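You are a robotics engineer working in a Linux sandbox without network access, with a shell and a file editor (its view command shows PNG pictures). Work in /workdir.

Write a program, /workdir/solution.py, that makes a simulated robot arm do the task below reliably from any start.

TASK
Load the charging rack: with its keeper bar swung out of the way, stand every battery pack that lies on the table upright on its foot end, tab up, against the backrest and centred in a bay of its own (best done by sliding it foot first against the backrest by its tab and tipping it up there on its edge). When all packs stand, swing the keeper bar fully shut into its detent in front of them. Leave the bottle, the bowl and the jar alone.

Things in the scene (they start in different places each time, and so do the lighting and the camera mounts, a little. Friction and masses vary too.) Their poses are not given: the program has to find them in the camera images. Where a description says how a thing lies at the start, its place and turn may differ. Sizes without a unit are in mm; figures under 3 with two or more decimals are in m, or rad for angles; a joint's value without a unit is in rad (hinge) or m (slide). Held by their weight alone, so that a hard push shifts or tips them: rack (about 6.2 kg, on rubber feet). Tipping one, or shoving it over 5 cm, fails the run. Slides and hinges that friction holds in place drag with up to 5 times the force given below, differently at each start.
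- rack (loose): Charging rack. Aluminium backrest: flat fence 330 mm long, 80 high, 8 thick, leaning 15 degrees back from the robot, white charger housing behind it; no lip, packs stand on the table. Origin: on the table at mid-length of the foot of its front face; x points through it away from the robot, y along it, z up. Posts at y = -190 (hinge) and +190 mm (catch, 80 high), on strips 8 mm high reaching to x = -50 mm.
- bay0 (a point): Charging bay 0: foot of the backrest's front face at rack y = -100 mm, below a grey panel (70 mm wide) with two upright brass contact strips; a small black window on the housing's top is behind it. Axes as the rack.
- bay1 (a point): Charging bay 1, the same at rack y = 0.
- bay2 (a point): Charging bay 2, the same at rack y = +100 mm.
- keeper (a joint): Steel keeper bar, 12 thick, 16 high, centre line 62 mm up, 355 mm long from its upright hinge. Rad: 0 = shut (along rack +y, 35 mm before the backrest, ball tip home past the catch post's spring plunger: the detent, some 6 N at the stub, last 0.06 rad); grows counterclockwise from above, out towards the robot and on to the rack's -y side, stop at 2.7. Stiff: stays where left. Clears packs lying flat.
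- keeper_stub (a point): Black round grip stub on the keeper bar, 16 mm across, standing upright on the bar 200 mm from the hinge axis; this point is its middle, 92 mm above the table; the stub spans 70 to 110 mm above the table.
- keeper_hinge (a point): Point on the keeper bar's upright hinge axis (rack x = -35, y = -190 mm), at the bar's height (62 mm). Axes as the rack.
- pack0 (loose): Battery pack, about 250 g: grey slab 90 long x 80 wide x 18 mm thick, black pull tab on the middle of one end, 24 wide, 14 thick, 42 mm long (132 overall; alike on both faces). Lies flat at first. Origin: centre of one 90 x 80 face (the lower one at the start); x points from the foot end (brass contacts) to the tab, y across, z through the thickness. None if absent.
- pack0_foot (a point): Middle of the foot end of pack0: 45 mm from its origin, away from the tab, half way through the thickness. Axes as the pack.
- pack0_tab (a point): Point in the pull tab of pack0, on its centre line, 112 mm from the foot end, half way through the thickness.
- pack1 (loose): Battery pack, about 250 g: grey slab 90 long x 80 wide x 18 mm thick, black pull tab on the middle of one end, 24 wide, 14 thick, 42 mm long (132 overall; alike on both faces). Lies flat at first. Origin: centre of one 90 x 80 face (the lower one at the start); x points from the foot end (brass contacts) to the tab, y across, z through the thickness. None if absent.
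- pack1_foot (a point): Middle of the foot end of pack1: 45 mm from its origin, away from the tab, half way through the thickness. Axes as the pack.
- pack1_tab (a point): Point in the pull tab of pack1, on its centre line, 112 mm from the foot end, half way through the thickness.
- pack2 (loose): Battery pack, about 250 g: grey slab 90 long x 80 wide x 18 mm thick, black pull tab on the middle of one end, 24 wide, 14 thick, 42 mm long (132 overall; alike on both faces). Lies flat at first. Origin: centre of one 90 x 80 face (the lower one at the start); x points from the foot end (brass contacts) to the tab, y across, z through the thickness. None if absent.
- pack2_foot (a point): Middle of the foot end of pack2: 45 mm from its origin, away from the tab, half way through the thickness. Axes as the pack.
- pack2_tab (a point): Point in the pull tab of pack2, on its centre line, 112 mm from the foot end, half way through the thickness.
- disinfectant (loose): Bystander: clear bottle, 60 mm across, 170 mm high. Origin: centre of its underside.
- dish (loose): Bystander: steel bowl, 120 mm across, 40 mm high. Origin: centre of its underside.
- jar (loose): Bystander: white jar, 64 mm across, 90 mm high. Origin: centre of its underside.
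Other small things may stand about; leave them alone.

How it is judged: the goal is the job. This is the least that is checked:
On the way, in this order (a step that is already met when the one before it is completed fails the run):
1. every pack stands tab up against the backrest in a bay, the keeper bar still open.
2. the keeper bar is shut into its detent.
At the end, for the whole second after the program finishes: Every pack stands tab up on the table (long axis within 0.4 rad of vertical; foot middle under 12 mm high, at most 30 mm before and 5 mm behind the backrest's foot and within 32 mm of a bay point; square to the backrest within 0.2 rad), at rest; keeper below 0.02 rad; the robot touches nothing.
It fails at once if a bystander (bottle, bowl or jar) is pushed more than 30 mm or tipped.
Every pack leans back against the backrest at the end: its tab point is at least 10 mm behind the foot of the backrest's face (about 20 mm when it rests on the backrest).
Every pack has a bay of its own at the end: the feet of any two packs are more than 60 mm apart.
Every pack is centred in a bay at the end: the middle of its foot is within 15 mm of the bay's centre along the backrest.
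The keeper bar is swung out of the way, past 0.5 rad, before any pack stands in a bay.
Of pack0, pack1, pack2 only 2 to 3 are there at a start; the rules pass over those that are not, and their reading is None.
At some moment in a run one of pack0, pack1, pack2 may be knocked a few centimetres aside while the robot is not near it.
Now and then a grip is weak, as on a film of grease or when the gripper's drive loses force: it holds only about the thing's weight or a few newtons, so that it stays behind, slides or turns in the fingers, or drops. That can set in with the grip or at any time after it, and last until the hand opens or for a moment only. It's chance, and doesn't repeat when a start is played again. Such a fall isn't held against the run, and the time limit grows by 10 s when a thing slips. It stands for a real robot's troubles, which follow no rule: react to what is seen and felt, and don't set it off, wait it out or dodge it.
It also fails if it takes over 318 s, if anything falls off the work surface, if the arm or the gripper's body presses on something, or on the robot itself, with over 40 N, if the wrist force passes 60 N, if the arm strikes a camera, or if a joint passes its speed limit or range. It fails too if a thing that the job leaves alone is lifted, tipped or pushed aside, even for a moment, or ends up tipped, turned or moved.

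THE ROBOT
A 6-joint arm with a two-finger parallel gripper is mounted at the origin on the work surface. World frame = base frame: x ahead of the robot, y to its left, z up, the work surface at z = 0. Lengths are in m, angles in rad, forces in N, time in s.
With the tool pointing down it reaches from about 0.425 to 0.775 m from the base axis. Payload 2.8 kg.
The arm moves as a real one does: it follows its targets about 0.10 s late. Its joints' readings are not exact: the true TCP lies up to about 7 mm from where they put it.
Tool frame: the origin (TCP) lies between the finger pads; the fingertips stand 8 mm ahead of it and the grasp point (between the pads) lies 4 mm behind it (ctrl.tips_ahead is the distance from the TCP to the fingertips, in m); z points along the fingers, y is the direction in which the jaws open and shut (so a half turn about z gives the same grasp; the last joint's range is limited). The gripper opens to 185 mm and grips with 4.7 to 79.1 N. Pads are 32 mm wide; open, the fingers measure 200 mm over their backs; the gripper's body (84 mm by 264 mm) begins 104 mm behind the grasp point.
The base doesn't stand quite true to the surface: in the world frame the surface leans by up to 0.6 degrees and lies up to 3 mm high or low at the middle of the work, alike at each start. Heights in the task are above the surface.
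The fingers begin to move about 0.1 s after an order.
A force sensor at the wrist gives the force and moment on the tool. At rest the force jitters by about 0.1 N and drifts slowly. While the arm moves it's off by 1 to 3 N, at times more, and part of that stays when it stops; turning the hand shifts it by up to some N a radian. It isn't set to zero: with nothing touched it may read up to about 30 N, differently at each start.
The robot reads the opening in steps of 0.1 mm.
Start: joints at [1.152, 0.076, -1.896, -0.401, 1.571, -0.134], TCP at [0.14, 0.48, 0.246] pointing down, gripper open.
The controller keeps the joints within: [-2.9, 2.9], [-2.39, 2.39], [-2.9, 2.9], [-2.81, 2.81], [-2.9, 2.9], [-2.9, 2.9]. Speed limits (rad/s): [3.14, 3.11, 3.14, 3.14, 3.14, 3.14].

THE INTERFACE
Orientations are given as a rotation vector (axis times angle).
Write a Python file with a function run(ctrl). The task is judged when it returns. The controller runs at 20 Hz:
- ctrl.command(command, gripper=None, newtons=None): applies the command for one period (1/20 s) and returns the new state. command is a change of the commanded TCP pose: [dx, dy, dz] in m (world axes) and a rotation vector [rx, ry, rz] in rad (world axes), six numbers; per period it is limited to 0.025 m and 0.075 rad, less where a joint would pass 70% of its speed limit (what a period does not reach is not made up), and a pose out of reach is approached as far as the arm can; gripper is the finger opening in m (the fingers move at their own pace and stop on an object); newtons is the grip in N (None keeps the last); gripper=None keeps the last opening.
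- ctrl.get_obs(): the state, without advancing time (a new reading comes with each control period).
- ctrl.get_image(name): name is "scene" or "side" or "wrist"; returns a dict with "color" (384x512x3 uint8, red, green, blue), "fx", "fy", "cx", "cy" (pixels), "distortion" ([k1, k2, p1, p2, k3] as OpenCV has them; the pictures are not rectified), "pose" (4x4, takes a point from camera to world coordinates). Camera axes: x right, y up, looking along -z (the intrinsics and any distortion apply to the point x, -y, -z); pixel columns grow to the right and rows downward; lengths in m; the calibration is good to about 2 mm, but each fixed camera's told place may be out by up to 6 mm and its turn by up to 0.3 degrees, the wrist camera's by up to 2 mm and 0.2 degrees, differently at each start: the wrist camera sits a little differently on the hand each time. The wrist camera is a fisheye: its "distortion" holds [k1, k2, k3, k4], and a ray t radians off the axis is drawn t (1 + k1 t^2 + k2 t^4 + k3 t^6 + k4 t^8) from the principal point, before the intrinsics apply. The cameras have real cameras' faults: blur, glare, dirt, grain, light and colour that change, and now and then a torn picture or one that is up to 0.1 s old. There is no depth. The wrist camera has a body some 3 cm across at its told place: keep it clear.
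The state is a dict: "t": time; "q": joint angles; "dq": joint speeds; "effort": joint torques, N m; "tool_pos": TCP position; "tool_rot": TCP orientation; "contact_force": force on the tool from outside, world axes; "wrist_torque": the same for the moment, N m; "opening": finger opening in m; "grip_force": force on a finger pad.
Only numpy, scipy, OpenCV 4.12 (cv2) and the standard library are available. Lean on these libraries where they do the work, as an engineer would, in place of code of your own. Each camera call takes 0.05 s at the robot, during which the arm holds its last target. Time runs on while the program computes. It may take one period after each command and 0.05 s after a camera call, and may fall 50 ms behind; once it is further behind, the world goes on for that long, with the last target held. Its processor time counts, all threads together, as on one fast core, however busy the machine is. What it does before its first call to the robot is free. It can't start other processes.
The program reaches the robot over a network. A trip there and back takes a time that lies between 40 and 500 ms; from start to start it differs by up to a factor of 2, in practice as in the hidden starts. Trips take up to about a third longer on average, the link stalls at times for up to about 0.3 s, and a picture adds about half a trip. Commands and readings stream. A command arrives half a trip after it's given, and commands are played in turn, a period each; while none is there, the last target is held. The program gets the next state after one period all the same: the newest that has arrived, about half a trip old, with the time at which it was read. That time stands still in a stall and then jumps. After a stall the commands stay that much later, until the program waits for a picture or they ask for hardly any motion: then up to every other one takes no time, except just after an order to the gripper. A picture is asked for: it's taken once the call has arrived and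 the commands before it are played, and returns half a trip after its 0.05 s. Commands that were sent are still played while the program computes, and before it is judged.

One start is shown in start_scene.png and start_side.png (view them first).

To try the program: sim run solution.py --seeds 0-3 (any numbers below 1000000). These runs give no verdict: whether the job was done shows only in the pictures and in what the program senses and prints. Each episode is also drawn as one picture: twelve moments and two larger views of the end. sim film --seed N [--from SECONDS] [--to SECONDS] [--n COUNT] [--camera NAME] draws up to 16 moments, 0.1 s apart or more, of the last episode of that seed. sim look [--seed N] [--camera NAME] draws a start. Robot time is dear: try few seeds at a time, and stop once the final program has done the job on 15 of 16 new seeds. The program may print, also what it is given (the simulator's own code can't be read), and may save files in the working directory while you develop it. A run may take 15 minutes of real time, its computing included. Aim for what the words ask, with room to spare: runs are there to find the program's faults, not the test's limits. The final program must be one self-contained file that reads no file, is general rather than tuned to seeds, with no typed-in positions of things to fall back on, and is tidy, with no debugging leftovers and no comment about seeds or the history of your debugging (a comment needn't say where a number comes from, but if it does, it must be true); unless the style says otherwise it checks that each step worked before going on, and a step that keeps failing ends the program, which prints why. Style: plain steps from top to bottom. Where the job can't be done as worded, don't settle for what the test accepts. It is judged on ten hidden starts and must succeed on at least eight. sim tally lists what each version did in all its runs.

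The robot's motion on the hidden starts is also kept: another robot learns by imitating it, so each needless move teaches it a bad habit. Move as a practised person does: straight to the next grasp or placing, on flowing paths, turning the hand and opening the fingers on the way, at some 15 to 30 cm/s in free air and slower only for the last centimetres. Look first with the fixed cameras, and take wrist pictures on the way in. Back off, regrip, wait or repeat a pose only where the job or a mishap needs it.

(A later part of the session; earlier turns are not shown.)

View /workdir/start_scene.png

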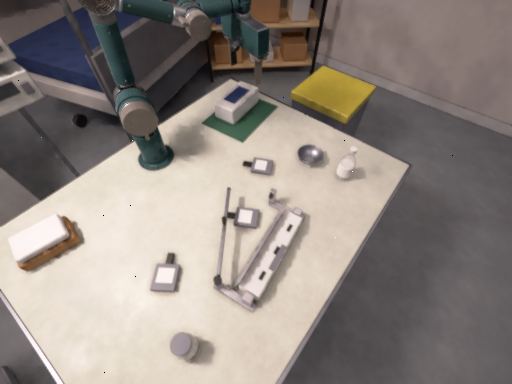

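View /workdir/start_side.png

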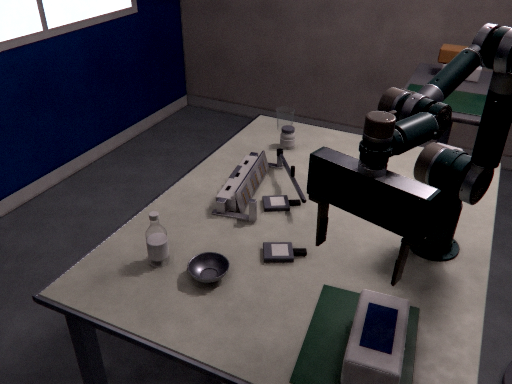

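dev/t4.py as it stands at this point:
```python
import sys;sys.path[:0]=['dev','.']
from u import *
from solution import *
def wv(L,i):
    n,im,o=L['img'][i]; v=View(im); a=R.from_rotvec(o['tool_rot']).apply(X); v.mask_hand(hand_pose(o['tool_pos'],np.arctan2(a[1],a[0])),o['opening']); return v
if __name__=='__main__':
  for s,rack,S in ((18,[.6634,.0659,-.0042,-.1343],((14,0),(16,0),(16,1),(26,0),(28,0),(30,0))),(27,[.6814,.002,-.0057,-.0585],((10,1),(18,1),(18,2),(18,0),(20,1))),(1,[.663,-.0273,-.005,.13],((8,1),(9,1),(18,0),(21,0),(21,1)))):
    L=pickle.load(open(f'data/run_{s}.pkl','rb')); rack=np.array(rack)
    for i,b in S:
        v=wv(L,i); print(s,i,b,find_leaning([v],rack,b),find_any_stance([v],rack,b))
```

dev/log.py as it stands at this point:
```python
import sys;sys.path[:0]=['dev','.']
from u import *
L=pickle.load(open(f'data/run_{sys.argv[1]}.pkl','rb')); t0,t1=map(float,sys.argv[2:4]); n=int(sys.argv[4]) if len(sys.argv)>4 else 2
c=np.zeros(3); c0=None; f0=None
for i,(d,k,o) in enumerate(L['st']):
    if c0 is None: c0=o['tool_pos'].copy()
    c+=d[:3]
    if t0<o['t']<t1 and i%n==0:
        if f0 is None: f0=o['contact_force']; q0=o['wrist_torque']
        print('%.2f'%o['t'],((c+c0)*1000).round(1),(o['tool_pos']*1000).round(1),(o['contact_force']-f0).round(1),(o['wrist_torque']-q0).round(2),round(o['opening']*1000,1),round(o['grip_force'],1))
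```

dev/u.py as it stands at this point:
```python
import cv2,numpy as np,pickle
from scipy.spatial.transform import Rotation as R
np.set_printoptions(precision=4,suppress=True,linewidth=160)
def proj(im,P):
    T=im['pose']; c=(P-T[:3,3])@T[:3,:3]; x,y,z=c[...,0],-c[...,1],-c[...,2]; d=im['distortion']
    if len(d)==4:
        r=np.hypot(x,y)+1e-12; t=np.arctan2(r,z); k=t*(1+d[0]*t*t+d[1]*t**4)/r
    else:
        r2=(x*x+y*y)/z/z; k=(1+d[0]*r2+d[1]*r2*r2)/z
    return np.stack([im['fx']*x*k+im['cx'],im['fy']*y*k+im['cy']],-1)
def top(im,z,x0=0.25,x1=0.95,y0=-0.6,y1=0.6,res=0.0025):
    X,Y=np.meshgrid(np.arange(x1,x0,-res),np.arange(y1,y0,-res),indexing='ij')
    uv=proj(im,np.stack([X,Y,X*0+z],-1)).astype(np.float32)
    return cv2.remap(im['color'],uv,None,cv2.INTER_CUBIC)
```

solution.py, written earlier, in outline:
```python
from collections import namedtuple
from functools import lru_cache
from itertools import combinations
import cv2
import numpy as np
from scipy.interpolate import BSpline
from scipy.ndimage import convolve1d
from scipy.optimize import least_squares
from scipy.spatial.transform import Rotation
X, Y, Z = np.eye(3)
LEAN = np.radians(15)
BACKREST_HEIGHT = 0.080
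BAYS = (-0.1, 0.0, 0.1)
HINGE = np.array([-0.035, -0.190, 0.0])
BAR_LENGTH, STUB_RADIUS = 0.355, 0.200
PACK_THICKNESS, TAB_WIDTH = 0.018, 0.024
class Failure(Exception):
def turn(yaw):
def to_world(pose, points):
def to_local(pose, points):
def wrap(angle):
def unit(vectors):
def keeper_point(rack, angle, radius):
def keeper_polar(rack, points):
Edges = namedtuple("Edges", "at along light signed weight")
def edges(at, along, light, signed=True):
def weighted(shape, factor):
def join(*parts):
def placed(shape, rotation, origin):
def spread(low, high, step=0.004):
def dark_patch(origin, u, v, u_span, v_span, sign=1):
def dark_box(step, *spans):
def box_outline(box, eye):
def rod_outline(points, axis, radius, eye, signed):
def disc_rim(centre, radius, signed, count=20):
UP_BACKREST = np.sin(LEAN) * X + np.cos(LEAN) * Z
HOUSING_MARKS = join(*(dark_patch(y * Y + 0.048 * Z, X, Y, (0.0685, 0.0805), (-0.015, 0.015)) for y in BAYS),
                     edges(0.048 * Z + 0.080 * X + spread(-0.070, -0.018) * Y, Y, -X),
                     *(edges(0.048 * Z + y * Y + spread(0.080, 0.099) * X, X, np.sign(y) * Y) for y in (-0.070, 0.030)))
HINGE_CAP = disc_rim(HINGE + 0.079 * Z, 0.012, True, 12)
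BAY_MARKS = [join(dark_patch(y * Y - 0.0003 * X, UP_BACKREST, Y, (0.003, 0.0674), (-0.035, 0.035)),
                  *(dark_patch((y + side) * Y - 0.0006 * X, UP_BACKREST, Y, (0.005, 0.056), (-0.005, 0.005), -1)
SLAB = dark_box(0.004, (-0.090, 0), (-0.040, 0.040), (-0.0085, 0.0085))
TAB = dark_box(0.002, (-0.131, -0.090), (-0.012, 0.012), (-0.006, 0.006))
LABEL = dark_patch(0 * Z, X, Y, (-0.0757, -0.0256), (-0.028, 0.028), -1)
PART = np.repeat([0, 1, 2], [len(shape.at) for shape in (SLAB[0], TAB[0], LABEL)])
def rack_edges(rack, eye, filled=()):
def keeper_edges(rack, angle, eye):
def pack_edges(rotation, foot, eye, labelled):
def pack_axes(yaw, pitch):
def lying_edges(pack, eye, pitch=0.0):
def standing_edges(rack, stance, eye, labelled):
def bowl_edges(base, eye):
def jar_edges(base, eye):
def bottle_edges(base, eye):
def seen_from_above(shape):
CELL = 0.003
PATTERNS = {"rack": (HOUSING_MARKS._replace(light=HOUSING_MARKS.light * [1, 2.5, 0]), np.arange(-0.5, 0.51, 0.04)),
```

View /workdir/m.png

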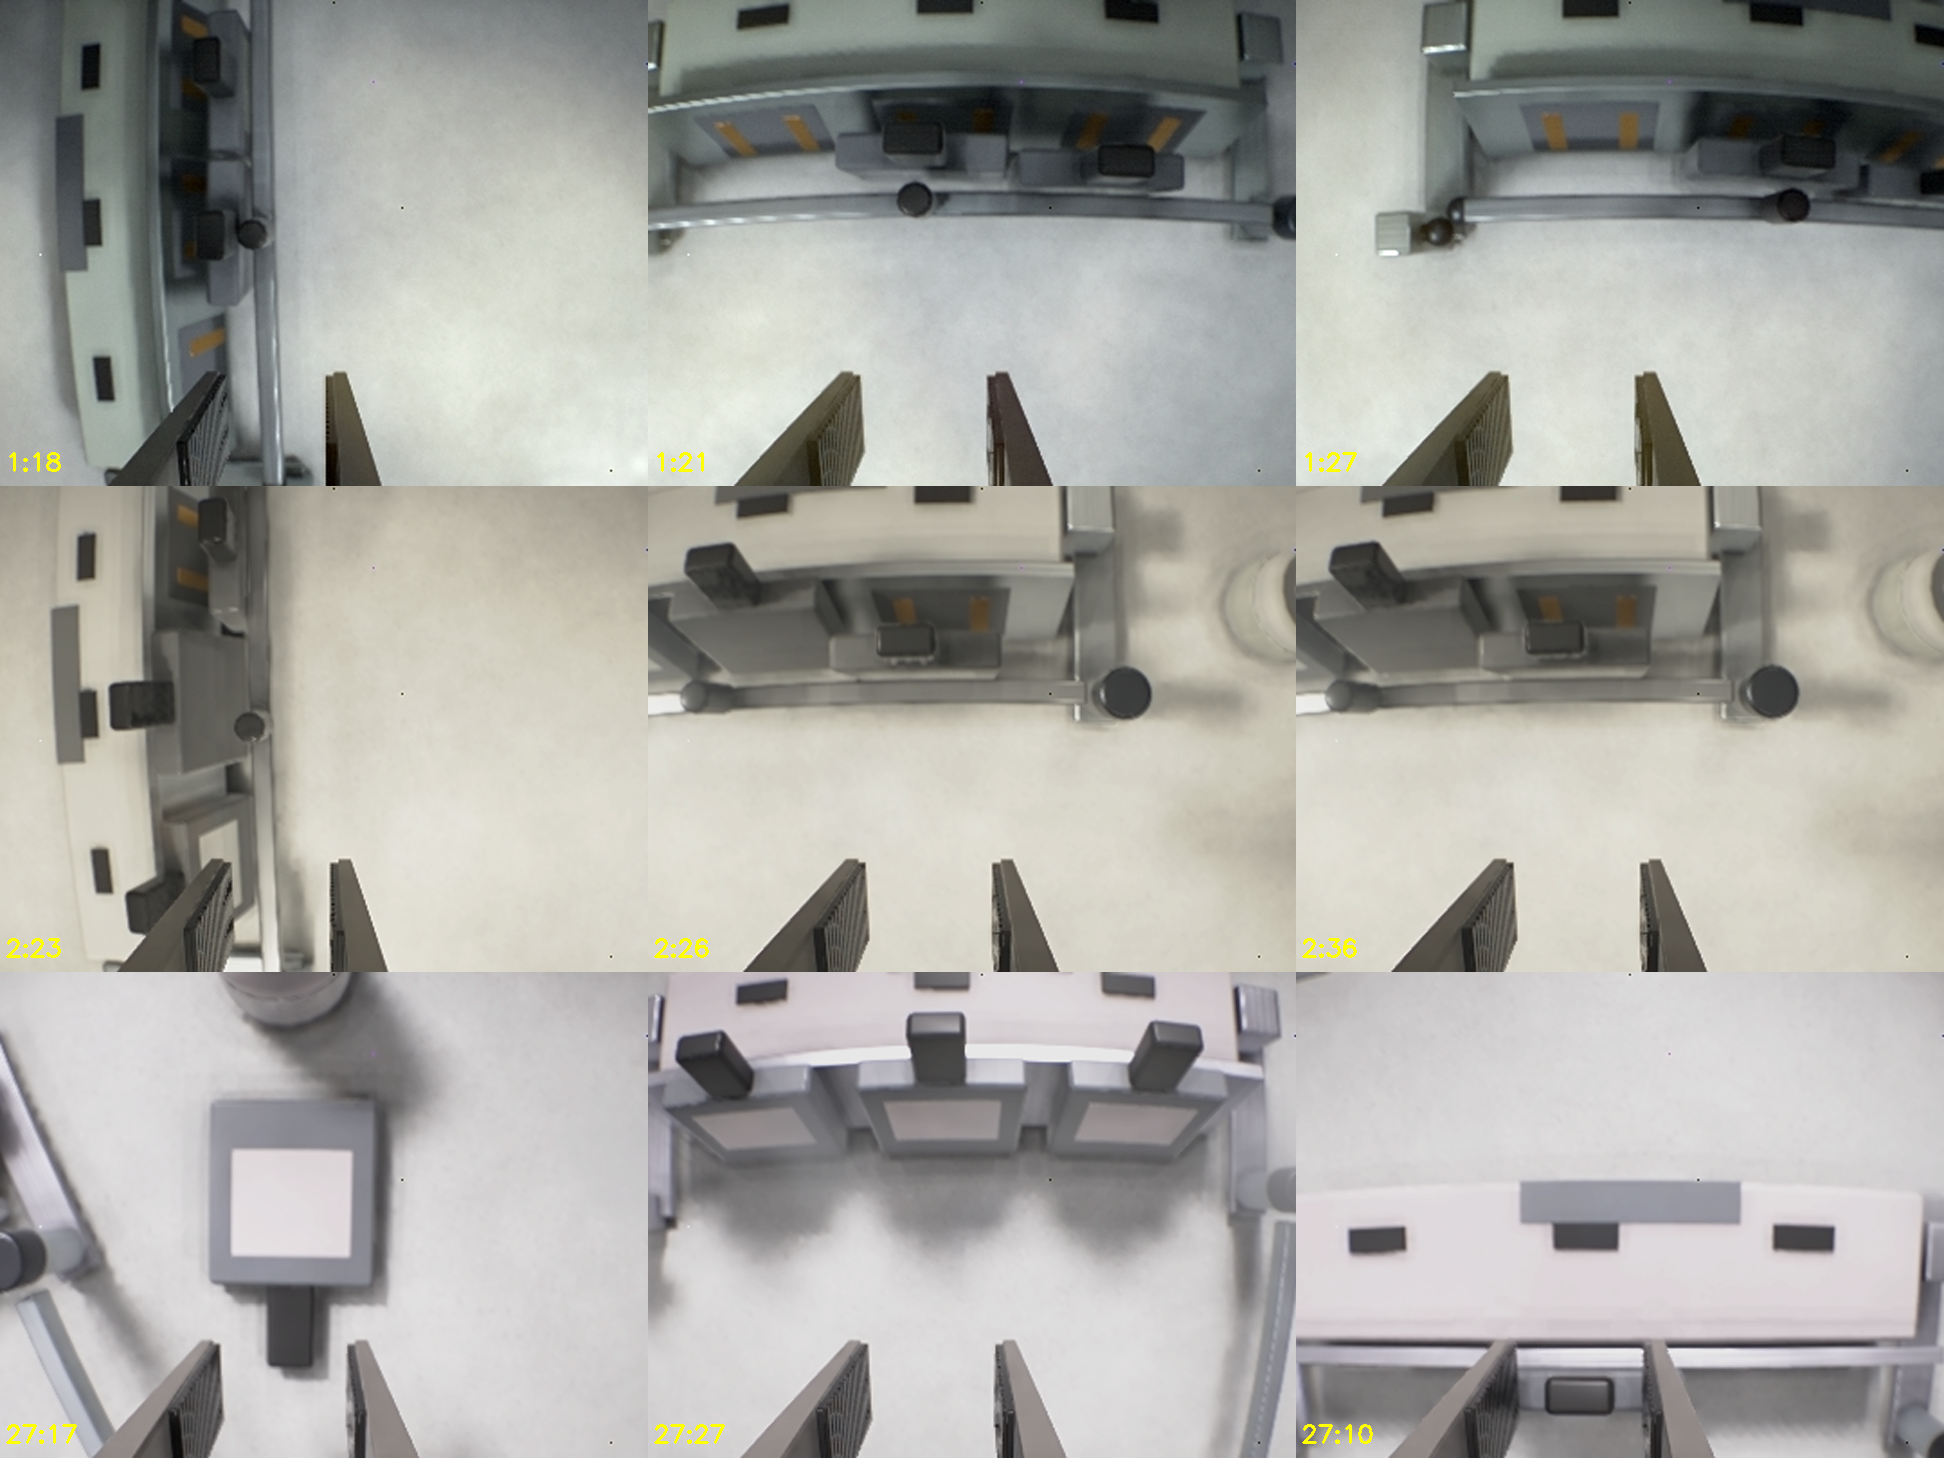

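```bash
cd /workdir && cat > dev/t7.py <<'E'
import sys;sys.path[:0]=['dev','.']
from t4 import *
for s,rack in ((2,[.6659,-.0819,-.0053,-.1295]),(1,[.6631,-.027,-.005,.128]),(27,[.6813,.0019,-.0056,-.0575])):
    L=pickle.load(open(f'data/run_{s}.pkl','rb')); rack=np.array(rack)
    c=L['st'][0][2]['tool_pos']+np.cumsum([d[:3] for d,k,o in L['st']],0)
    for n,a,b in L['ev']:
        if n=='tip_up':
            print(s,a); f0=None
            for i,(d,k,o) in enumerate(L['st']):
                if b-1.0<o['t']<b+0.8 and i%2==0:
                    if f0 is None: f0=o['contact_force']
                    print('  %.2f'%(o['t']-b),(to_local(rack,c[i])*1e3).round(1)[[0,2]],(to_local(rack,o['tool_pos'])*1e3).round(1),((o['contact_force']-f0)@turn(rack[3])).round(1),round(o['opening']*1e3,1))
E
python3 dev/t7.py | awk 'NR<=20 || (NR>38&&NR<58) || NR>95'
```

```text
2 15.9667
  -0.95 [-21.6 124.5] [-67.4  -3.4 112.9] [0. 0. 0.] 23.9
  -0.84 [ -8.9 124.5] [-54.6  -3.5 119.8] [ 0.1 -0.3 -0.6] 23.9
  -0.74 [  2.6 124. ] [-42.5  -3.6 123.4] [-0.9  0.3 -0.4] 23.9
  -0.65 [ 11.6 123.3] [-30.9  -3.7 125.1] [-0.9  0.4 -1.6] 23.9
  -0.55 [ 17.9 122.4] [-18.1  -3.8 125.8] [-1.  -0.1 -0.7] 23.9
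  -0.47 [ 22.  121.2] [ -7.7  -3.8 125.6] [-0.9  0.7  0.8] 23.9
  -0.34 [ 24.5 119.5] [  6.4  -3.8 125.4] [-0.2  1.   3.3] 23.9
  -0.25 [ 25.9 117.7] [ 14.4  -3.8 125.2] [-0.6  0.8  4.2] 23.9
  -0.22 [ 26.5 116.7] [ 16.7  -3.8 125.1] [-0.8  1.1  4.2] 23.9
  -0.22 [ 26.6 116.5] [ 16.7  -3.8 125.1] [-0.8  1.1  4.2] 23.9
  0.03 [ 26.6 116.5] [ 27.1  -3.2 123.5] [ 0.9 -1.7 14. ] 23.9
  0.15 [ 26.6 116.5] [ 28.9  -3.2 122.7] [ 1.7 -1.5 15.7] 23.9
  0.25 [ 26.6 116.5] [ 29.2  -3.1 121.9] [ 1.7 -1.5 15.4] 23.9
2 26.05
  -0.96 [-21.9 124.7] [-60.5 -99.5 118.3] [0. 0. 0.] 23.9
  -0.82 [ -9.2 124.7] [-44.6 -99.4 124.4] [ 0.5  0.5 -1.3] 23.9
  -0.73 [  2.4 124.3] [-33.2 -99.4 126.6] [ 0.7  0.9 -1.1] 23.9
  -0.65 [ 11.7 123.6] [-24.1 -99.3 127.3] [ 0.7  0.5 -1.4] 23.9
  -0.53 [ 18.3 122.7] [ -8.9 -99.3 127.5] [-0.2  0.6 -1.2] 23.9
  0.00 [ 26.5 115.7] [ 27.2  99.9 120.2] [ 1.4  0.1 12. ] 23.9
  0.09 [ 26.5 115.7] [ 28.1  99.9 120. ] [ 1.5  0.1 13.6] 23.9
  0.19 [ 26.5 115.7] [ 28.4  99.9 119.9] [ 1.6 -0.1 13.5] 23.9
1 15.7333
  -0.95 [-19.2 124.2] [-48.6  -1.2 120.5] [0. 0. 0.] 23.9
  -0.87 [ -6.5 124.2] [-37.9  -1.3 123.6] [-0.8 -0.4  0.4] 23.9
  -0.74 [  5.  123.7] [-22.   -1.3 125.5] [-0.1 -0.7  0.2] 23.9
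  -0.65 [ 14.  122.9] [-10.4  -1.2 125.6] [-0.3 -0.5  0.8] 23.9
  -0.54 [ 20.4 122.1] [  2.4  -1.2 125. ] [-0.2 -0.3  0.2] 23.9
  -0.46 [ 24.4 120.9] [ 10.7  -1.2 124.3] [-0.4 -0.6  0.2] 23.9
  -0.36 [ 26.9 119.1] [ 18.2  -1.2 123.4] [-0.7 -0.4  0.3] 23.9
  -0.25 [ 28.3 117.4] [ 23.5  -1.2 122.2] [-0.7 -0.2  0. ] 23.9
  -0.15 [ 28.9 116.4] [ 27.   -1.4 121.3] [ 0.1 -0.   5.5] 23.9
  -0.06 [ 29.  116.1] [ 29.2  -1.4 120.8] [ 0.7  0.6 11.1] 23.9
  0.04 [ 29.  116.1] [ 30.5  -1.5 120.4] [ 1.7  0.1 13.8] 23.9
  0.15 [ 29.  116.1] [ 31.   -1.5 120.3] [ 1.8  0.1 14.2] 23.9
  0.25 [ 29.  116.1] [ 31.   -1.5 120.3] [ 1.6 -0.1 14. ] 23.9
1 26.1667
  -0.95 [-20.9 124.6] [ -59.9 -101.7  117.7] [0. 0. 0.] 23.9
  0.23 [ 27.1 116.5] [ 27.1 101.2 118.5] [-0.2  0.1  7.3] 23.9
27 51.9583
  -0.88 [-16.1 124.4] [-50.4 -98.4 121.4] [0. 0. 0.] 23.9
  -0.79 [ -3.7 124.2] [-39.1 -98.4 124.2] [ 0.6 -0.1 -0.3] 23.9
  -0.71 [  7.  123.6] [-28.6 -98.4 125.6] [ 0.3 -0.1  0.1] 23.9
  -0.58 [ 14.9 122.8] [-12.7 -98.4 126. ] [ 0.4 -0.3  0.5] 23.9
  -0.48 [ 20.3 121.8] [ -0.7 -98.4 125.5] [ 0.4 -0.5  0.2] 23.9
  -0.39 [ 23.7 120.4] [  8.6 -98.4 124.8] [ 0.8  0.4 -0.5] 23.9
  -0.28 [ 25.7 118.6] [ 16.7 -98.4 123.9] [0.2 0.3 0. ] 23.9
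  -0.19 [ 26.8 117.1] [ 21.2 -98.3 122.8] [ 0.2 -0.2 -0. ] 23.9
  -0.09 [ 27.1 116.4] [ 24.2 -98.1 121. ] [ 0.5 -0.1 -0.9] 23.9
  0.00 [ 27.2 116.3] [ 25.7 -97.9 119. ] [ 0.5 -0.2 -1. ] 23.9
  0.11 [ 27.2 116.3] [ 27.2 -97.9 118.5] [ 1.3 -0.3  7. ] 23.9
  0.19 [ 27.2 116.3] [ 27.6 -97.9 118.4] [ 1.4 -0.5  7.6] 23.9
```

```bash
cd /workdir && python3 dev/log.py 2 59 62.5 4 | cut -c1-120; python3 - <<'E'
import sys;sys.path[:0]=['dev','.']
from t4 import *
L=pickle.load(open('data/run_2.pkl','rb')); rack=np.array([.6654,-.0823,-.0052,-.1291])
for i in (26,9): print(to_local(rack,wv(L,i).eye), to_local(rack,L['img'][i][2]['tool_pos']), wv(L,i).axes, wv(L,i).focal)
E
sim film --seed 2 --from 58.5 --to 63 --n 12 --camera wrist
```

```text
59.03 [ 615.1 -188.9  161.8] [ 573.6 -179.3  161.9] [0. 0. 0.] [0. 0. 0.] 79.7 0.0
59.23 [ 628.2 -192.9  157.9] [ 606.6 -189.9  162.3] [ 1.1 -0.4  0.5] [-0.02 -0.06  0.02] 80.0 0.0
59.42 [ 630.  -193.4  157.3] [ 622.7 -194.7  157.7] [ 0.7 -0.7 -0.5] [-0.03 -0.06  0.01] 80.0 0.0
59.63 [ 630.  -193.4  152.3] [ 629.1 -194.6  156.9] [ 0.6 -0.2 -0.2] [ 0.   -0.01 -0.  ] 80.0 0.0
59.82 [ 630.  -193.4  135.4] [ 629.6 -193.5  156.7] [0.3 0.1 0.1] [0.03 0.02 0.  ] 80.0 0.0
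60.03 [ 630.  -193.4  123.8] [ 631.3 -193.8  144.1] [ 1.   0.3 -0.1] [-0.01  0.01  0.  ] 80.0 0.0
60.24 [ 630.  -193.4  118.1] [ 629.7 -193.1  126.2] [ 0.3 -0.3 -0.4] [-0.01 -0.    0.01] 80.0 0.0
60.43 [ 630.  -193.4  117.3] [ 630.  -193.3  119.8] [ 0.9 -0.1  0.4] [ 0.01 -0.02  0.  ] 80.0 0.0
60.64 [ 630.  -193.4  117.3] [ 630.1 -193.3  117.7] [ 0.7 -0.   0. ] [-0.   -0.01  0.01] 80.0 0.0
60.83 [ 630.  -193.4  117.3] [ 630.4 -192.8  117.8] [0.8 1.9 0.9] [ 0.42 -0.1   0.02] 65.5 0.6
61.03 [ 630.  -193.4  117.3] [ 630.4 -192.7  117.8] [0.6 1.  0.9] [ 0.26 -0.08  0.01] 28.7 0.5
61.23 [ 630.  -193.4  117.3] [ 630.4 -192.7  117.7] [ 0.4  0.5 -0.3] [ 0.24 -0.04  0.01] 27.3 5.7
61.42 [ 630.  -193.4  117.3] [ 630.4 -192.7  117.8] [ 0.6  0.5 -0.2] [ 0.25 -0.05 -0.01] 27.3 5.7
61.62 [ 630.  -193.4  117.3] [ 630.2 -192.7  117.6] [0.5 0.7 1.5] [ 0.26 -0.07  0.02] 27.3 5.8
61.82 [ 630.  -193.4  117.3] [ 630.3 -192.7  117.7] [0.5 0.7 1.6] [ 0.28 -0.06  0.  ] 27.3 5.8
62.01 [ 630.  -193.4  117.3] [ 630.3 -192.7  117.7] [0.5 0.7 1.5] [ 0.27 -0.08  0.  ] 27.3 5.8
62.20 [ 630.  -193.4  117.5] [ 630.2 -192.6  117.3] [ 0.8  0.9 -0.4] [ 0.19 -0.03  0.02] 44.8 0.3
62.43 [ 629.2 -193.1  135.5] [ 630.1 -192.6  117.3] [ 0.7  0.7 -0.5] [ 0.15 -0.02  0.01] 46.0 0.3
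[-0.038  -0.1145  0.3641] [-0.1093 -0.0995  0.1617] [[-0.128  -0.9677 -0.2172]
 [-0.9918  0.1254  0.0258]
 [ 0.0022  0.2187 -0.9758]] [335.44 335.2 ]
[ 0.0991 -0.0159  0.3195] [0.0273 0.0001 0.117 ] [[-0.1306 -0.9673 -0.2176]
 [-0.9914  0.1278  0.0268]
 [ 0.0019  0.2193 -0.9757]] [335.44 335.2 ]
picture: /workdir/pics/part_5_2.png
```

```bash
cd /workdir && cat > dev/crop2.py <<'E'
import sys;sys.path[:0]=['dev','.']
from u import *
I=[]
for a in sys.argv[1:]:
    s,i=a.split(':'); L=pickle.load(open(f'data/run_{s}.pkl','rb')); n,pic,o=L['img'][int(i)]; im=pic['color'].astype(float); im=np.clip(im*220/np.percentile(im,95),0,255).astype(np.uint8)
    c=proj(pic,np.array([.665,-.04,.06])); im=cv2.getRectSubPix(im,(160,120),tuple(c))
    im=cv2.resize(im,None,fx=4,fy=4,interpolation=cv2.INTER_CUBIC); cv2.putText(im,a+n,(5,470),0,.8,(255,255,0),2); I.append(im)
while len(I)%3: I.append(I[0]*0)
cv2.imwrite('m.png',np.vstack([np.hstack(I[i:i+3]) for i in range(0,len(I),3)])[...,::-1])
E
python3 dev/crop2.py 1:19 1:20 1:23 2:24 2:25 2:32 27:25 27:26 1:16
```

View /workdir/m.png

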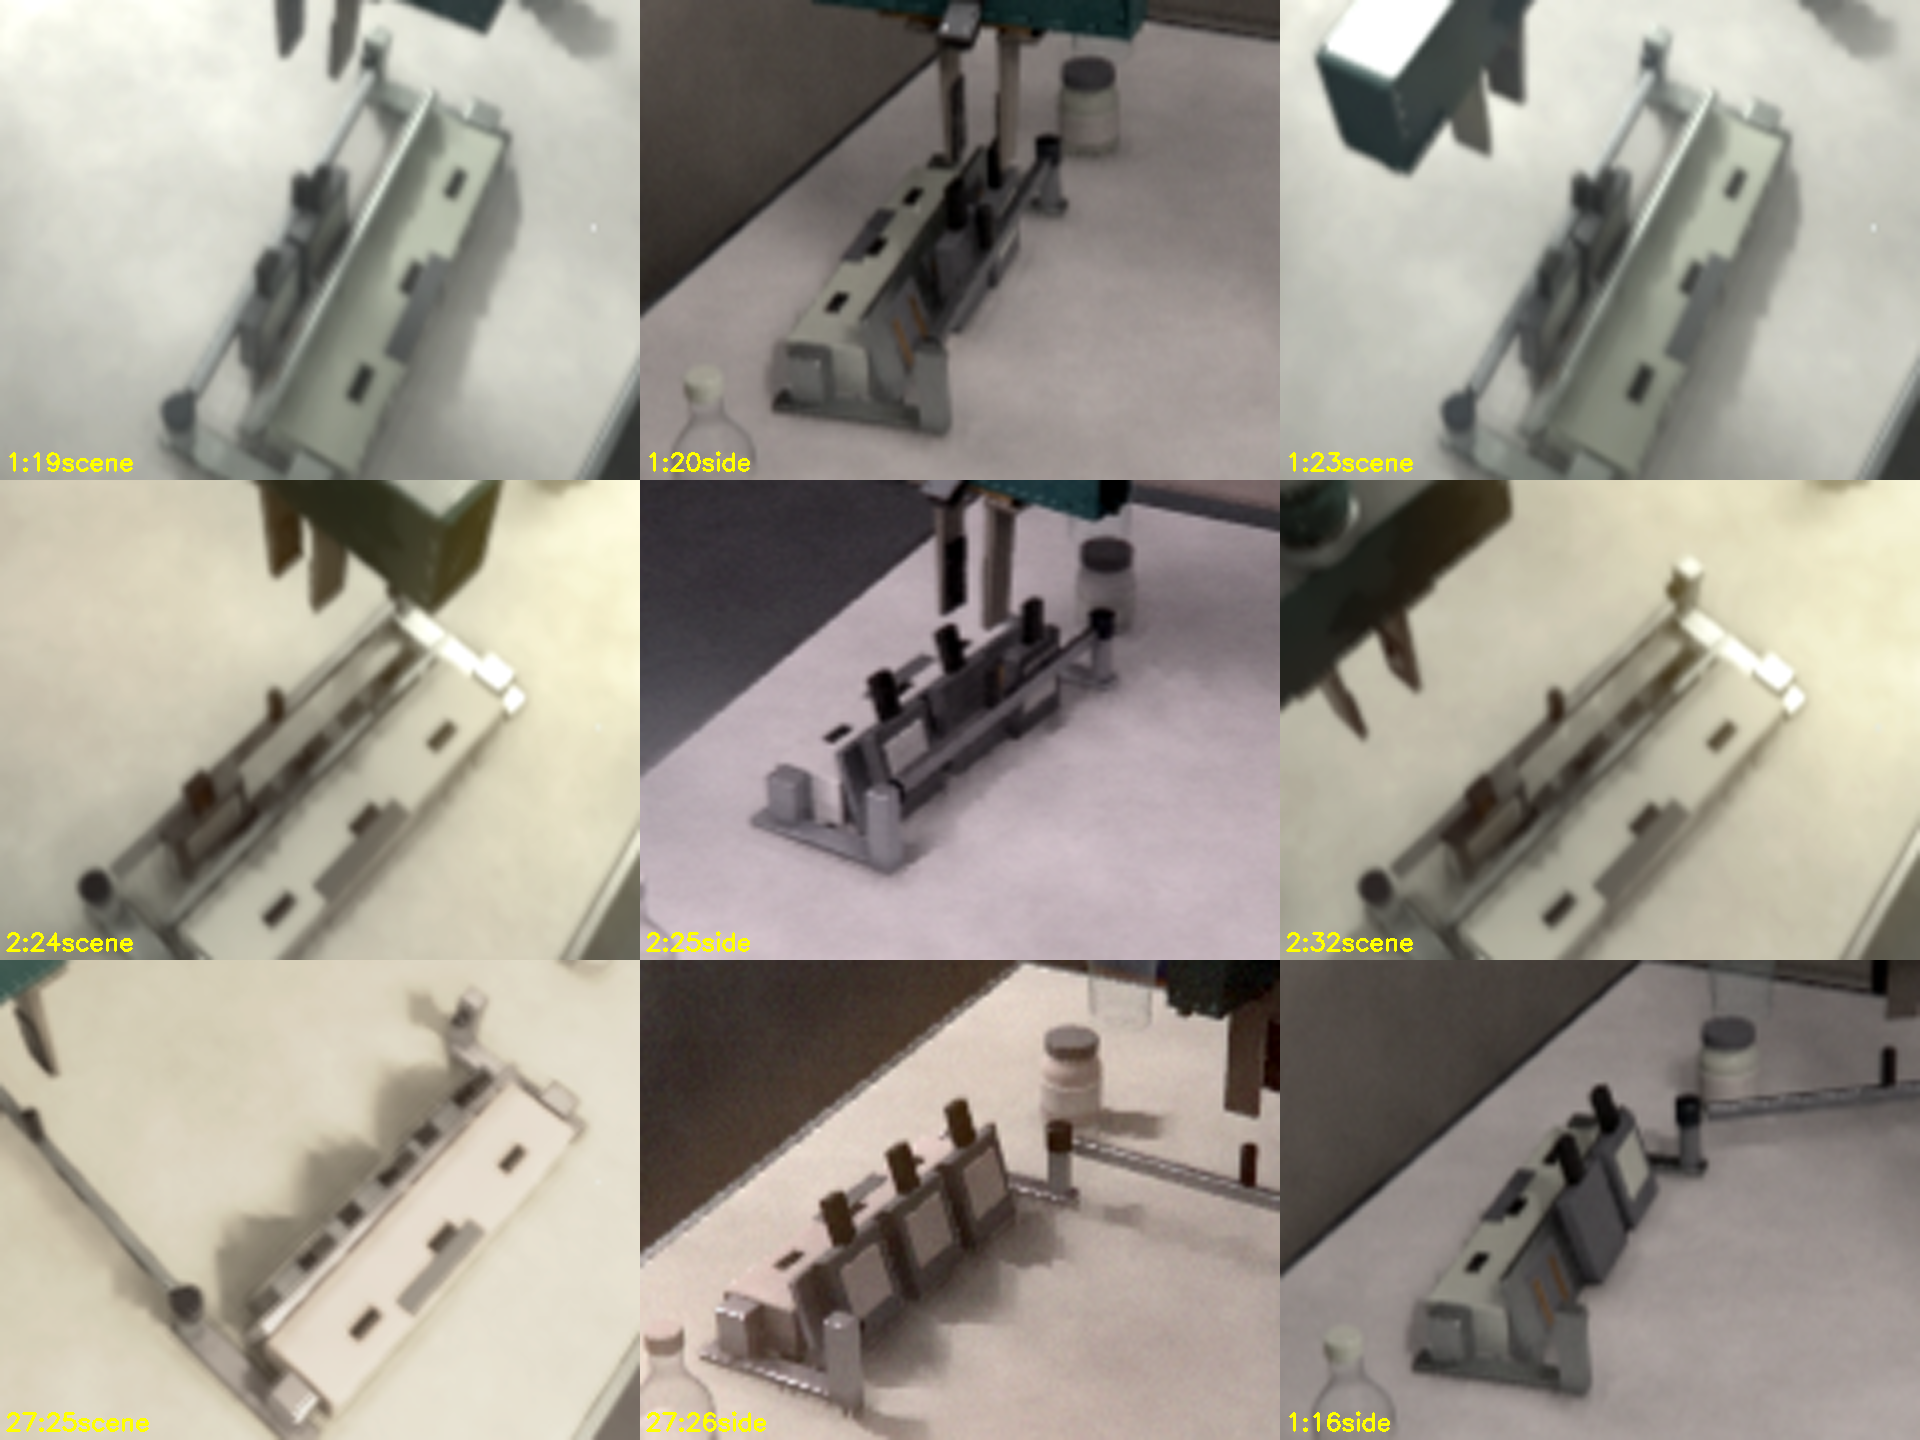

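```bash
cd /workdir && mkdir -p data/keep && for s in 0 1 2 4 18 27; do cp data/run_$s.pkl data/keep/a_$s.pkl; done; python3 - <<'E'
import pickle
for s in (0,1,2,4,18,27):
    L=pickle.load(open(f'data/keep/a_{s}.pkl','rb')); print(s,' '.join('%d%s(%.0f)'%(i,n[1] if n!='wrist' else 'W',o['t']) for i,(n,im,o) in enumerate(L['img'][:40])))
E
cat > dev/st.py <<'E'
import sys;sys.path[:0]=['dev','.']
from t4 import *
import solution as S
class Fake:
    def __init__(s,L): s.L=L; s.i=0
    def get_image(s,n): s.i+=1; return s.L['img'][s.i-1][1]
_c={}
def load(name,ri):
    if name not in _c:
        L=pickle.load(open(f'data/keep/{name}.pkl','rb')); sc=Scene(Fake(L)); r,q=locate_rack(wv(L,ri),sc.rack,0.012,[.006,.006,.005,.015],{0,1,2}); sc.rack=r; _c[name]=L,sc
    return _c[name]
def view(L,sc,i):
    n,im,o=L['img'][i]
    if n!='wrist': return View(im,sc.rack[:3]-sc.rack_seen_at[n])
    v=wv(L,i); r,q=locate_rack(v,sc.rack,0.005,[.003,.003,.001,.003],{0,1,2})
    if q>0.6: v.eye=v.eye+sc.rack[:3]-r[:3]
    return v
# name, rack image, views, truth per bay
CASES=[('a_1',14,(15,16),'LL-'),('a_1',14,(19,20),'UU-'),('a_1',14,(18,19,20),'UU-'),('a_1',14,(21,23,20),'UU-'),('a_1',14,(27,29,20),'?U-'),
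('a_2',19,(20,21),'LLL'),('a_2',19,(24,25),'ULL'),('a_2',19,(23,24,25),'ULL'),('a_2',19,(26,32,25),'UL?'),('a_2',19,(36,38,25),'UL?'),
('a_27',24,(25,26),'LLL'),('a_27',24,(27,25,26),'LLL'),('a_27',24,(3,4),'---'),('a_27',24,(8,9,10),'-L-'),('a_27',24,(14,15,16),'-LL'),
('a_18',14,(15,16),'LL-'),('a_18',14,(18,15,16),'LL-'),('a_18',14,(3,4),'---'),('a_1',14,(3,4),'---'),('a_2',19,(3,4),'---'),
('a_2',19,(11,),'-L-'),('a_2',19,(16,),'LL-'),('a_1',14,(11,),'-L-'),('a_1',14,(23,),'UU-'),('a_27',24,(12,),'-L-')]
E
cat > dev/t8.py <<'E'
from st import *
stances=[(-gap, lean) for gap in (0,0.008,0.018) for lean in np.arange(leaning(gap), -0.2, -0.035)]
CORE=np.array([(x,y,z) for x in np.linspace(-.128,-.098,5) for y in (-.008,0,.008) for z in (-.003,.003)])
def parts(v,rack,ys):
    sh=np.outer(ys,turn(rack[3])@Y); out=[]
    ref=np.median(sample(v.grey,v.project(to_world(rack,table_grid(((-.2,.1),(-.2,.2)),.02,0)))))
    for x,lean in stances:
        m=standing_edges(rack,(x,0,lean),v.eye,False)
        rot=pack_axes(rack[3],np.pi/2+lean); foot=to_world(rack,[x,0,0])-.009*rot[:,2]
        px=v.project(CORE@rot.T+foot+sh[:,None]); d=1-np.clip(sample(v.grey,px)/ref,0,1)
        seen=sample(v.clear,px)>.99
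        out.append([v.support(shifted(weighted(m,PART==k),sh),0.6) for k in (0,1)]+[(d*seen).sum(1)/np.maximum(seen.sum(1),15)])
    return np.array(out).transpose(1,0,2)
R_=[]
for name,ri,idx,truth in CASES:
    L,sc=load(name,ri); V=[view(L,sc,i) for i in idx]
    for b in range(3):
        if truth[b]=='?': continue
        ys=BAYS[b]+np.arange(-.045,.046,.003)
        R_.append((name,idx,b,truth[b],[v.close_up for v in V],np.array([parts(v,sc.rack,ys) for v in V])))
pickle.dump((stances,R_),open('data/keep/parts.pkl','wb'))
E
cd dev >/dev/null; cd ..; PYTHONPATH=dev python3 dev/t8.py && cat > dev/t9.py <<'E'
import pickle,numpy as np,sys
np.set_printoptions(precision=2,suppress=True,linewidth=200)
st,R=pickle.load(open('data/keep/parts.pkl','rb')); st=np.array(st); w=np.array(eval(sys.argv[1])); ys=np.arange(-.045,.046,.003)
tx=st[:,0]+.112*np.sin(st[:,1])-.009*np.cos(st[:,1])
for name,idx,b,t,cu,P in R:
    per=np.einsum('k,vksy->vsy',w,P); wt=np.where(cu,1.5,1); s=np.einsum('v,vsy->sy',wt/wt.sum(),per)
    i,j=np.unravel_index(s.argmax(),s.shape); far=np.hypot(tx[:,None]-tx[i],ys-ys[j])>.011
    print(name,idx,b,t,'gap %2.0f tabx %3.0f y %3.0f  s %.2f rival %.2f'%(-st[i,0]*1e3,tx[i]*1e3,ys[j]*1e3,s[i,j],s[far].max()),P[:,:,i,j].round(2).tolist())
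E
python3 dev/t9.py '[.2,.45,.35]'
```

```text
0 0c(0) 1i(0) 2W(5) 3c(9) 4i(9) 5W(11) 6c(13) 7W(15) 8c(18) 9i(18) 10W(18) 11W(21) 12c(23) 13W(25) 14c(28) 15W(29) 16c(31) 17i(32) 18W(32) 19W(38) 20W(39) 21W(43) 22c(43) 23i(43)
1 0c(0) 1i(0) 2W(6) 3c(10) 4i(10) 5W(13) 6c(14) 7W(16) 8c(19) 9W(20) 10W(23) 11c(24) 12W(27) 13c(30) 14W(30) 15c(32) 16i(32) 17W(33) 18W(40) 19c(40) 20i(40) 21W(43) 22W(43) 23c(44) 24W(45) 25W(46) 26c(47) 27W(48) 28W(49) 29c(49)
2 0c(0) 1i(1) 2W(5) 3c(9) 4i(9) 5W(13) 6c(14) 7W(16) 8c(20) 9W(20) 10W(23) 11c(24) 12W(27) 13c(30) 14W(30) 15W(34) 16c(36) 17W(39) 18c(42) 19W(43) 20c(45) 21i(46) 22W(47) 23W(54) 24c(54) 25i(55) 26W(57) 27W(58) 28W(64) 29W(65) 30W(65) 31W(66) 32c(67) 33W(68) 34W(69) 35W(70) 36W(76) 37W(76) 38c(77)
4 0c(0) 1i(0) 2W(5) 3c(10) 4i(10) 5W(13) 6c(15) 7W(16) 8c(20) 9i(20) 10W(20) 11W(23) 12c(25) 13W(27) 14c(28) 15W(30) 16c(32) 17W(33) 18c(37) 19W(37) 20c(39) 21W(39) 22W(42) 23c(44) 24W(46) 25c(50) 26W(50) 27c(52) 28i(53) 29W(53) 30W(60) 31W(61) 32W(65) 33c(65) 34i(66)
18 0c(0) 1i(0) 2W(5) 3c(8) 4i(8) 5W(10) 6c(12) 7W(14) 8c(17) 9W(17) 10W(20) 11c(22) 12W(26) 13c(29) 14W(29) 15c(31) 16i(31) 17W(32) 18W(38) 19W(40) 20W(45) 21W(47) 22W(52) 23W(53) 24W(59)
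27 0c(0) 1i(0) 2W(6) 3c(9) 4i(10) 5W(12) 6c(14) 7W(16) 8c(19) 9i(20) 10W(20) 11W(24) 12c(25) 13W(28) 14c(32) 15i(32) 16W(32) 17W(35) 18c(42) 19W(48) 20c(50) 21W(52) 22c(56) 23i(56) 24W(57) 25c(59) 26i(59) 27W(61) 28W(62) 29c(64) 30i(64) 31W(67) 32W(67) 33c(69) 34i(70) 35W(72) 36W(72) 37c(75) 38i(75) 39W(77)
Traceback (most recent call last):
  File "/workdir/dev/t8.py", line 1, in <module>
    from st import *
  File "/workdir/dev/st.py", line 2, in <module>
    from t4 import *
  File "/workdir/dev/t4.py", line 2, in <module>
    from u import *
  File "/workdir/dev/u.py", line 1, in <module>
    import cv2,numpy as np,pickle
ModuleNotFoundError: No module named 'cv2'
python3.13: can't open file '/workdir/dev/t9.py': [Errno 2] No such file or directory
```

```bash
cd /workdir && python3 dev/t8.py; cat > dev/t9.py <<'E'
import pickle,numpy as np,sys
np.set_printoptions(precision=2,suppress=True,linewidth=200)
st,R=pickle.load(open('data/keep/parts.pkl','rb')); st=np.array(st); w=np.array(eval(sys.argv[1])); ys=np.arange(-.045,.046,.003)
tx=st[:,0]+.112*np.sin(st[:,1])-.009*np.cos(st[:,1])
for name,idx,b,t,cu,P in R:
    per=np.einsum('k,vksy->vsy',w,P); wt=np.where(cu,1.5,1); s=np.einsum('v,vsy->sy',wt/wt.sum(),per)
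    i,j=np.unravel_index(s.argmax(),s.shape); far=np.hypot(tx[:,None]-tx[i],ys-ys[j])>.011
    print(name,idx,b,t,'gap %2.0f tabx %3.0f y %3.0f  s %.2f rival %.2f'%(-st[i,0]*1e3,tx[i]*1e3,ys[j]*1e3,s[i,j],s[far].max()),P[:,:,i,j].astype(float).round(1).tolist())
E
python3 dev/t9.py '[.2,.45,.35]'
```

```text
a_1 (15, 16) 0 L gap  8 tabx  22 y  -3  s 0.79 rival 0.61 [[0.5, 0.9, 0.7], [0.6, 0.9, 0.8]]
a_1 (15, 16) 1 L gap  8 tabx  22 y  -3  s 0.72 rival 0.66 [[0.7, 0.9, 0.6], [0.1, 0.8, 0.8]]
a_1 (15, 16) 2 - gap -0 tabx -27 y  42  s 0.57 rival 0.53 [[0.4, 0.9, 0.4], [0.3, 0.5, 0.7]]
a_1 (19, 20) 0 U gap -0 tabx -15 y  21  s 0.73 rival 0.64 [[0.6, 0.9, 0.6], [0.2, 0.9, 0.8]]
a_1 (19, 20) 1 U gap -0 tabx  16 y -42  s 0.62 rival 0.57 [[0.7, 0.9, 0.6], [0.2, 0.5, 0.6]]
a_1 (19, 20) 2 - gap -0 tabx -30 y  45  s 0.62 rival 0.58 [[0.3, 0.9, 0.4], [0.4, 0.6, 0.8]]
a_1 (18, 19, 20) 0 U gap  8 tabx -17 y  27  s 0.62 rival 0.56 [[0.2, 0.5, 0.8], [0.2, 0.7, 0.6], [0.4, 0.9, 0.8]]
a_1 (18, 19, 20) 1 U gap 18 tabx  -3 y   9  s 0.53 rival 0.53 [[0.4, 0.4, 0.8], [-0.0, 0.5, 0.5], [0.1, 0.7, 0.9]]
a_1 (18, 19, 20) 2 - gap -0 tabx -30 y  45  s 0.44 rival 0.42 [[0.1, 0.2, 0.3], [0.3, 0.9, 0.4], [0.4, 0.6, 0.8]]
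a_1 (21, 23, 20) 0 U gap -0 tabx -15 y  24  s 0.64 rival 0.55 [[0.2, 0.4, 0.8], [0.7, 0.9, 0.6], [0.1, 0.8, 0.8]]
a_1 (21, 23, 20) 1 U gap -0 tabx  -7 y   6  s 0.55 rival 0.50 [[0.4, 0.2, 0.8], [0.6, 0.6, 0.6], [-0.1, 0.8, 0.9]]
a_1 (21, 23, 20) 2 - gap -0 tabx -15 y  15  s 0.45 rival 0.42 [[0.5, 0.2, 0.4], [0.0, 0.6, 0.3], [0.4, 0.7, 0.8]]
a_1 (27, 29, 20) 1 U gap -0 tabx  -7 y   9  s 0.57 rival 0.52 [[0.4, 0.1, 0.8], [0.5, 0.8, 0.6], [-0.1, 0.8, 0.9]]
a_1 (27, 29, 20) 2 - gap -0 tabx -15 y  18  s 0.46 rival 0.45 [[0.4, 0.5, 0.2], [-0.1, 0.6, 0.3], [0.4, 0.7, 0.8]]
a_2 (20, 21) 0 L gap  8 tabx  22 y   0  s 0.84 rival 0.68 [[0.6, 0.9, 0.7], [0.8, 1.0, 0.9]]
a_2 (20, 21) 1 L gap  8 tabx  22 y  -9  s 0.77 rival 0.72 [[0.7, 0.9, 0.7], [0.3, 0.9, 0.8]]
a_2 (20, 21) 2 L gap  8 tabx  22 y  -3  s 0.75 rival 0.68 [[0.8, 0.9, 0.5], [0.4, 0.9, 0.9]]
a_2 (24, 25) 0 U gap  8 tabx -17 y  12  s 0.77 rival 0.71 [[0.6, 0.8, 0.8], [0.3, 0.9, 0.8]]
a_2 (24, 25) 1 L gap  8 tabx  22 y  -6  s 0.77 rival 0.67 [[0.6, 0.9, 0.7], [0.3, 0.9, 0.8]]
a_2 (24, 25) 2 L gap  8 tabx  22 y  -3  s 0.75 rival 0.67 [[0.8, 0.9, 0.6], [0.4, 0.9, 0.8]]
a_2 (23, 24, 25) 0 U gap  8 tabx -21 y   9  s 0.66 rival 0.58 [[0.3, 0.7, 0.7], [0.6, 0.8, 0.7], [0.4, 0.7, 0.7]]
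a_2 (23, 24, 25) 1 L gap  8 tabx  22 y  -6  s 0.73 rival 0.50 [[0.4, 0.8, 0.7], [0.6, 0.9, 0.7], [0.3, 0.9, 0.8]]
a_2 (23, 24, 25) 2 L gap  8 tabx  22 y  -3  s 0.61 rival 0.50 [[0.5, 0.5, 0.2], [0.8, 0.9, 0.6], [0.4, 0.9, 0.8]]
a_2 (26, 32, 25) 0 U gap -0 tabx -19 y   9  s 0.60 rival 0.54 [[0.2, 0.5, 0.6], [0.6, 0.8, 0.7], [0.2, 0.8, 0.8]]
a_2 (26, 32, 25) 1 L gap -0 tabx  20 y  -6  s 0.73 rival 0.53 [[0.3, 0.9, 0.7], [0.5, 0.9, 0.7], [0.3, 0.9, 0.8]]
a_2 (36, 38, 25) 0 U gap -0 tabx -11 y   6  s 0.61 rival 0.56 [[0.4, 0.3, 0.6], [0.5, 0.9, 0.8], [0.2, 0.9, 0.8]]
a_2 (36, 38, 25) 1 L gap -0 tabx  20 y  -6  s 0.73 rival 0.53 [[0.2, 0.9, 0.7], [0.5, 0.9, 0.7], [0.3, 0.9, 0.8]]
a_27 (25, 26) 0 L gap -0 tabx  20 y   0  s 0.71 rival 0.58 [[0.2, 0.9, 0.6], [0.8, 1.0, 0.6]]
a_27 (25, 26) 1 L gap 18 tabx  20 y  -3  s 0.71 rival 0.60 [[0.6, 0.9, 0.6], [0.4, 0.9, 0.6]]
a_27 (25, 26) 2 L gap 18 tabx  20 y   0  s 0.71 rival 0.62 [[0.5, 0.9, 0.6], [0.2, 0.9, 0.6]]
a_27 (27, 25, 26) 0 L gap 18 tabx  20 y   3  s 0.62 rival 0.52 [[0.2, 0.5, 0.6], [0.4, 0.9, 0.6], [0.6, 0.9, 0.6]]
a_27 (27, 25, 26) 1 L gap 18 tabx  20 y  -3  s 0.68 rival 0.41 [[0.2, 0.9, 0.6], [0.6, 0.9, 0.6], [0.4, 0.9, 0.6]]
a_27 (27, 25, 26) 2 L gap  8 tabx  22 y   0  s 0.70 rival 0.55 [[0.2, 1.0, 0.7], [0.7, 0.9, 0.6], [-0.0, 0.9, 0.6]]
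a_27 (3, 4) 0 - gap  8 tabx  18 y   6  s 0.50 rival 0.46 [[0.8, 0.8, 0.4], [0.9, 0.3, 0.0]]
a_27 (3, 4) 1 - gap -0 tabx  20 y -12  s 0.42 rival 0.37 [[0.7, 0.8, 0.4], [0.3, 0.2, 0.1]]
a_27 (3, 4) 2 - gap -0 tabx -27 y  42  s 0.53 rival 0.43 [[0.4, 0.9, 0.4], [0.1, 0.6, 0.3]]
a_27 (8, 9, 10) 0 - gap -0 tabx -27 y  42  s 0.34 rival 0.32 [[0.5, 0.6, 0.6], [0.5, 0.8, 0.4], [-0.1, 0.0, 0.0]]
a_27 (8, 9, 10) 1 L gap 18 tabx  20 y   0  s 0.51 rival 0.50 [[-0.0, 0.4, 0.5], [0.3, 0.6, 0.7], [0.2, 0.9, 0.4]]
a_27 (8, 9, 10) 2 - gap 18 tabx  12 y  -9  s 0.42 rival 0.35 [[0.1, 0.8, 0.4], [0.8, 0.5, 0.1], [0.3, 0.6, 0.1]]
a_27 (14, 15, 16) 0 - gap  8 tabx  18 y  15  s 0.40 rival 0.33 [[0.8, 0.8, 0.5], [0.7, 0.3, 0.0], [0.4, 0.3, 0.1]]
a_27 (14, 15, 16) 1 L gap 18 tabx  20 y   0  s 0.69 rival 0.54 [[0.4, 0.8, 0.6], [0.4, 0.9, 0.7], [0.5, 0.9, 0.5]]
a_27 (14, 15, 16) 2 L gap 18 tabx  20 y   0  s 0.55 rival 0.52 [[0.2, 0.5, 0.5], [0.3, 0.6, 0.7], [0.3, 0.9, 0.4]]
a_18 (15, 16) 0 L gap -0 tabx  20 y   0  s 0.79 rival 0.68 [[0.7, 0.8, 0.7], [0.7, 1.0, 0.8]]
a_18 (15, 16) 1 L gap  8 tabx  22 y   3  s 0.76 rival 0.69 [[0.8, 0.9, 0.7], [0.2, 0.9, 0.8]]
a_18 (15, 16) 2 - gap -0 tabx -23 y  45  s 0.33 rival 0.32 [[0.1, 0.9, 0.3], [-0.1, 0.2, 0.1]]
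a_18 (18, 15, 16) 0 L gap -0 tabx  20 y   0  s 0.72 rival 0.52 [[0.1, 0.8, 0.7], [0.7, 0.8, 0.7], [0.7, 1.0, 0.8]]
a_18 (18, 15, 16) 1 L gap  8 tabx  22 y   3  s 0.73 rival 0.48 [[0.5, 0.7, 0.7], [0.8, 0.9, 0.7], [0.2, 0.9, 0.8]]
a_18 (18, 15, 16) 2 - gap -0 tabx -19 y -42  s 0.29 rival 0.27 [[0.4, 0.7, 0.2], [0.1, 0.2, 0.0], [0.2, 0.1, 0.4]]
a_18 (3, 4) 0 - gap -0 tabx -27 y  27  s 0.46 rival 0.38 [[0.1, 0.7, 0.4], [0.3, 0.7, 0.4]]
a_18 (3, 4) 1 - gap 18 tabx -46 y -30  s 0.26 rival 0.25 [[0.1, 0.1, 0.0], [-0.1, 0.7, 0.5]]
a_18 (3, 4) 2 - gap 18 tabx -27 y  36  s 0.40 rival 0.32 [[0.2, 0.9, 0.2], [0.2, 0.6, 0.1]]
a_1 (3, 4) 0 - gap -0 tabx  16 y  45  s 0.41 rival 0.35 [[0.6, 0.7, 0.2], [0.3, 0.3, 0.4]]
a_1 (3, 4) 1 - gap -0 tabx  16 y -45  s 0.48 rival 0.43 [[0.5, 0.7, 0.1], [0.5, 0.5, 0.4]]
a_1 (3, 4) 2 - gap 18 tabx -34 y  33  s 0.45 rival 0.41 [[0.2, 0.9, 0.3], [0.2, 0.3, 0.5]]
a_2 (3, 4) 0 - gap -0 tabx -23 y  27  s 0.32 rival 0.29 [[0.0, 0.1, 0.0], [0.4, 0.7, 0.5]]
a_2 (3, 4) 1 - gap -0 tabx -30 y -42  s 0.29 rival 0.28 [[0.0, -0.0, 0.0], [0.2, 0.7, 0.6]]
a_2 (3, 4) 2 - gap -0 tabx -27 y  45  s 0.48 rival 0.35 [[0.2, 0.8, 0.2], [0.2, 0.5, 0.5]]
a_2 (11,) 0 - gap  8 tabx  22 y  39  s 0.57 rival 0.54 [[0.4, 0.7, 0.6]]
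a_2 (11,) 1 L gap -0 tabx  20 y  -9  s 0.82 rival 0.78 [[0.9, 0.9, 0.6]]
a_2 (11,) 2 - gap 18 tabx -23 y  45  s 0.60 rival 0.45 [[0.4, 0.9, 0.3]]
a_2 (16,) 0 L gap  8 tabx  22 y   0  s 0.78 rival 0.73 [[0.6, 0.9, 0.7]]
a_2 (16,) 1 L gap  8 tabx  22 y  -6  s 0.80 rival 0.75 [[0.8, 0.9, 0.7]]
a_2 (16,) 2 - gap 18 tabx -23 y  45  s 0.62 rival 0.48 [[0.4, 0.9, 0.4]]
a_1 (11,) 0 - gap -0 tabx  16 y  33  s 0.73 rival 0.65 [[0.6, 0.9, 0.6]]
a_1 (11,) 1 L gap -0 tabx  20 y  -3  s 0.79 rival 0.72 [[0.8, 0.9, 0.6]]
a_1 (11,) 2 - gap -0 tabx -30 y  39  s 0.65 rival 0.59 [[0.4, 0.9, 0.4]]
a_1 (23,) 0 U gap -0 tabx -15 y  21  s 0.76 rival 0.69 [[0.7, 0.9, 0.6]]
a_1 (23,) 1 U gap -0 tabx  16 y -39  s 0.72 rival 0.66 [[0.5, 0.9, 0.7]]
a_1 (23,) 2 - gap -0 tabx -30 y  42  s 0.57 rival 0.52 [[0.3, 0.9, 0.3]]
a_27 (12,) 0 - gap -0 tabx  20 y  27  s 0.76 rival 0.70 [[0.7, 0.9, 0.6]]
a_27 (12,) 1 L gap -0 tabx  20 y  -9  s 0.76 rival 0.67 [[0.7, 0.9, 0.6]]
a_27 (12,) 2 - gap -0 tabx -23 y  36  s 0.67 rival 0.63 [[0.5, 1.0, 0.4]]
```

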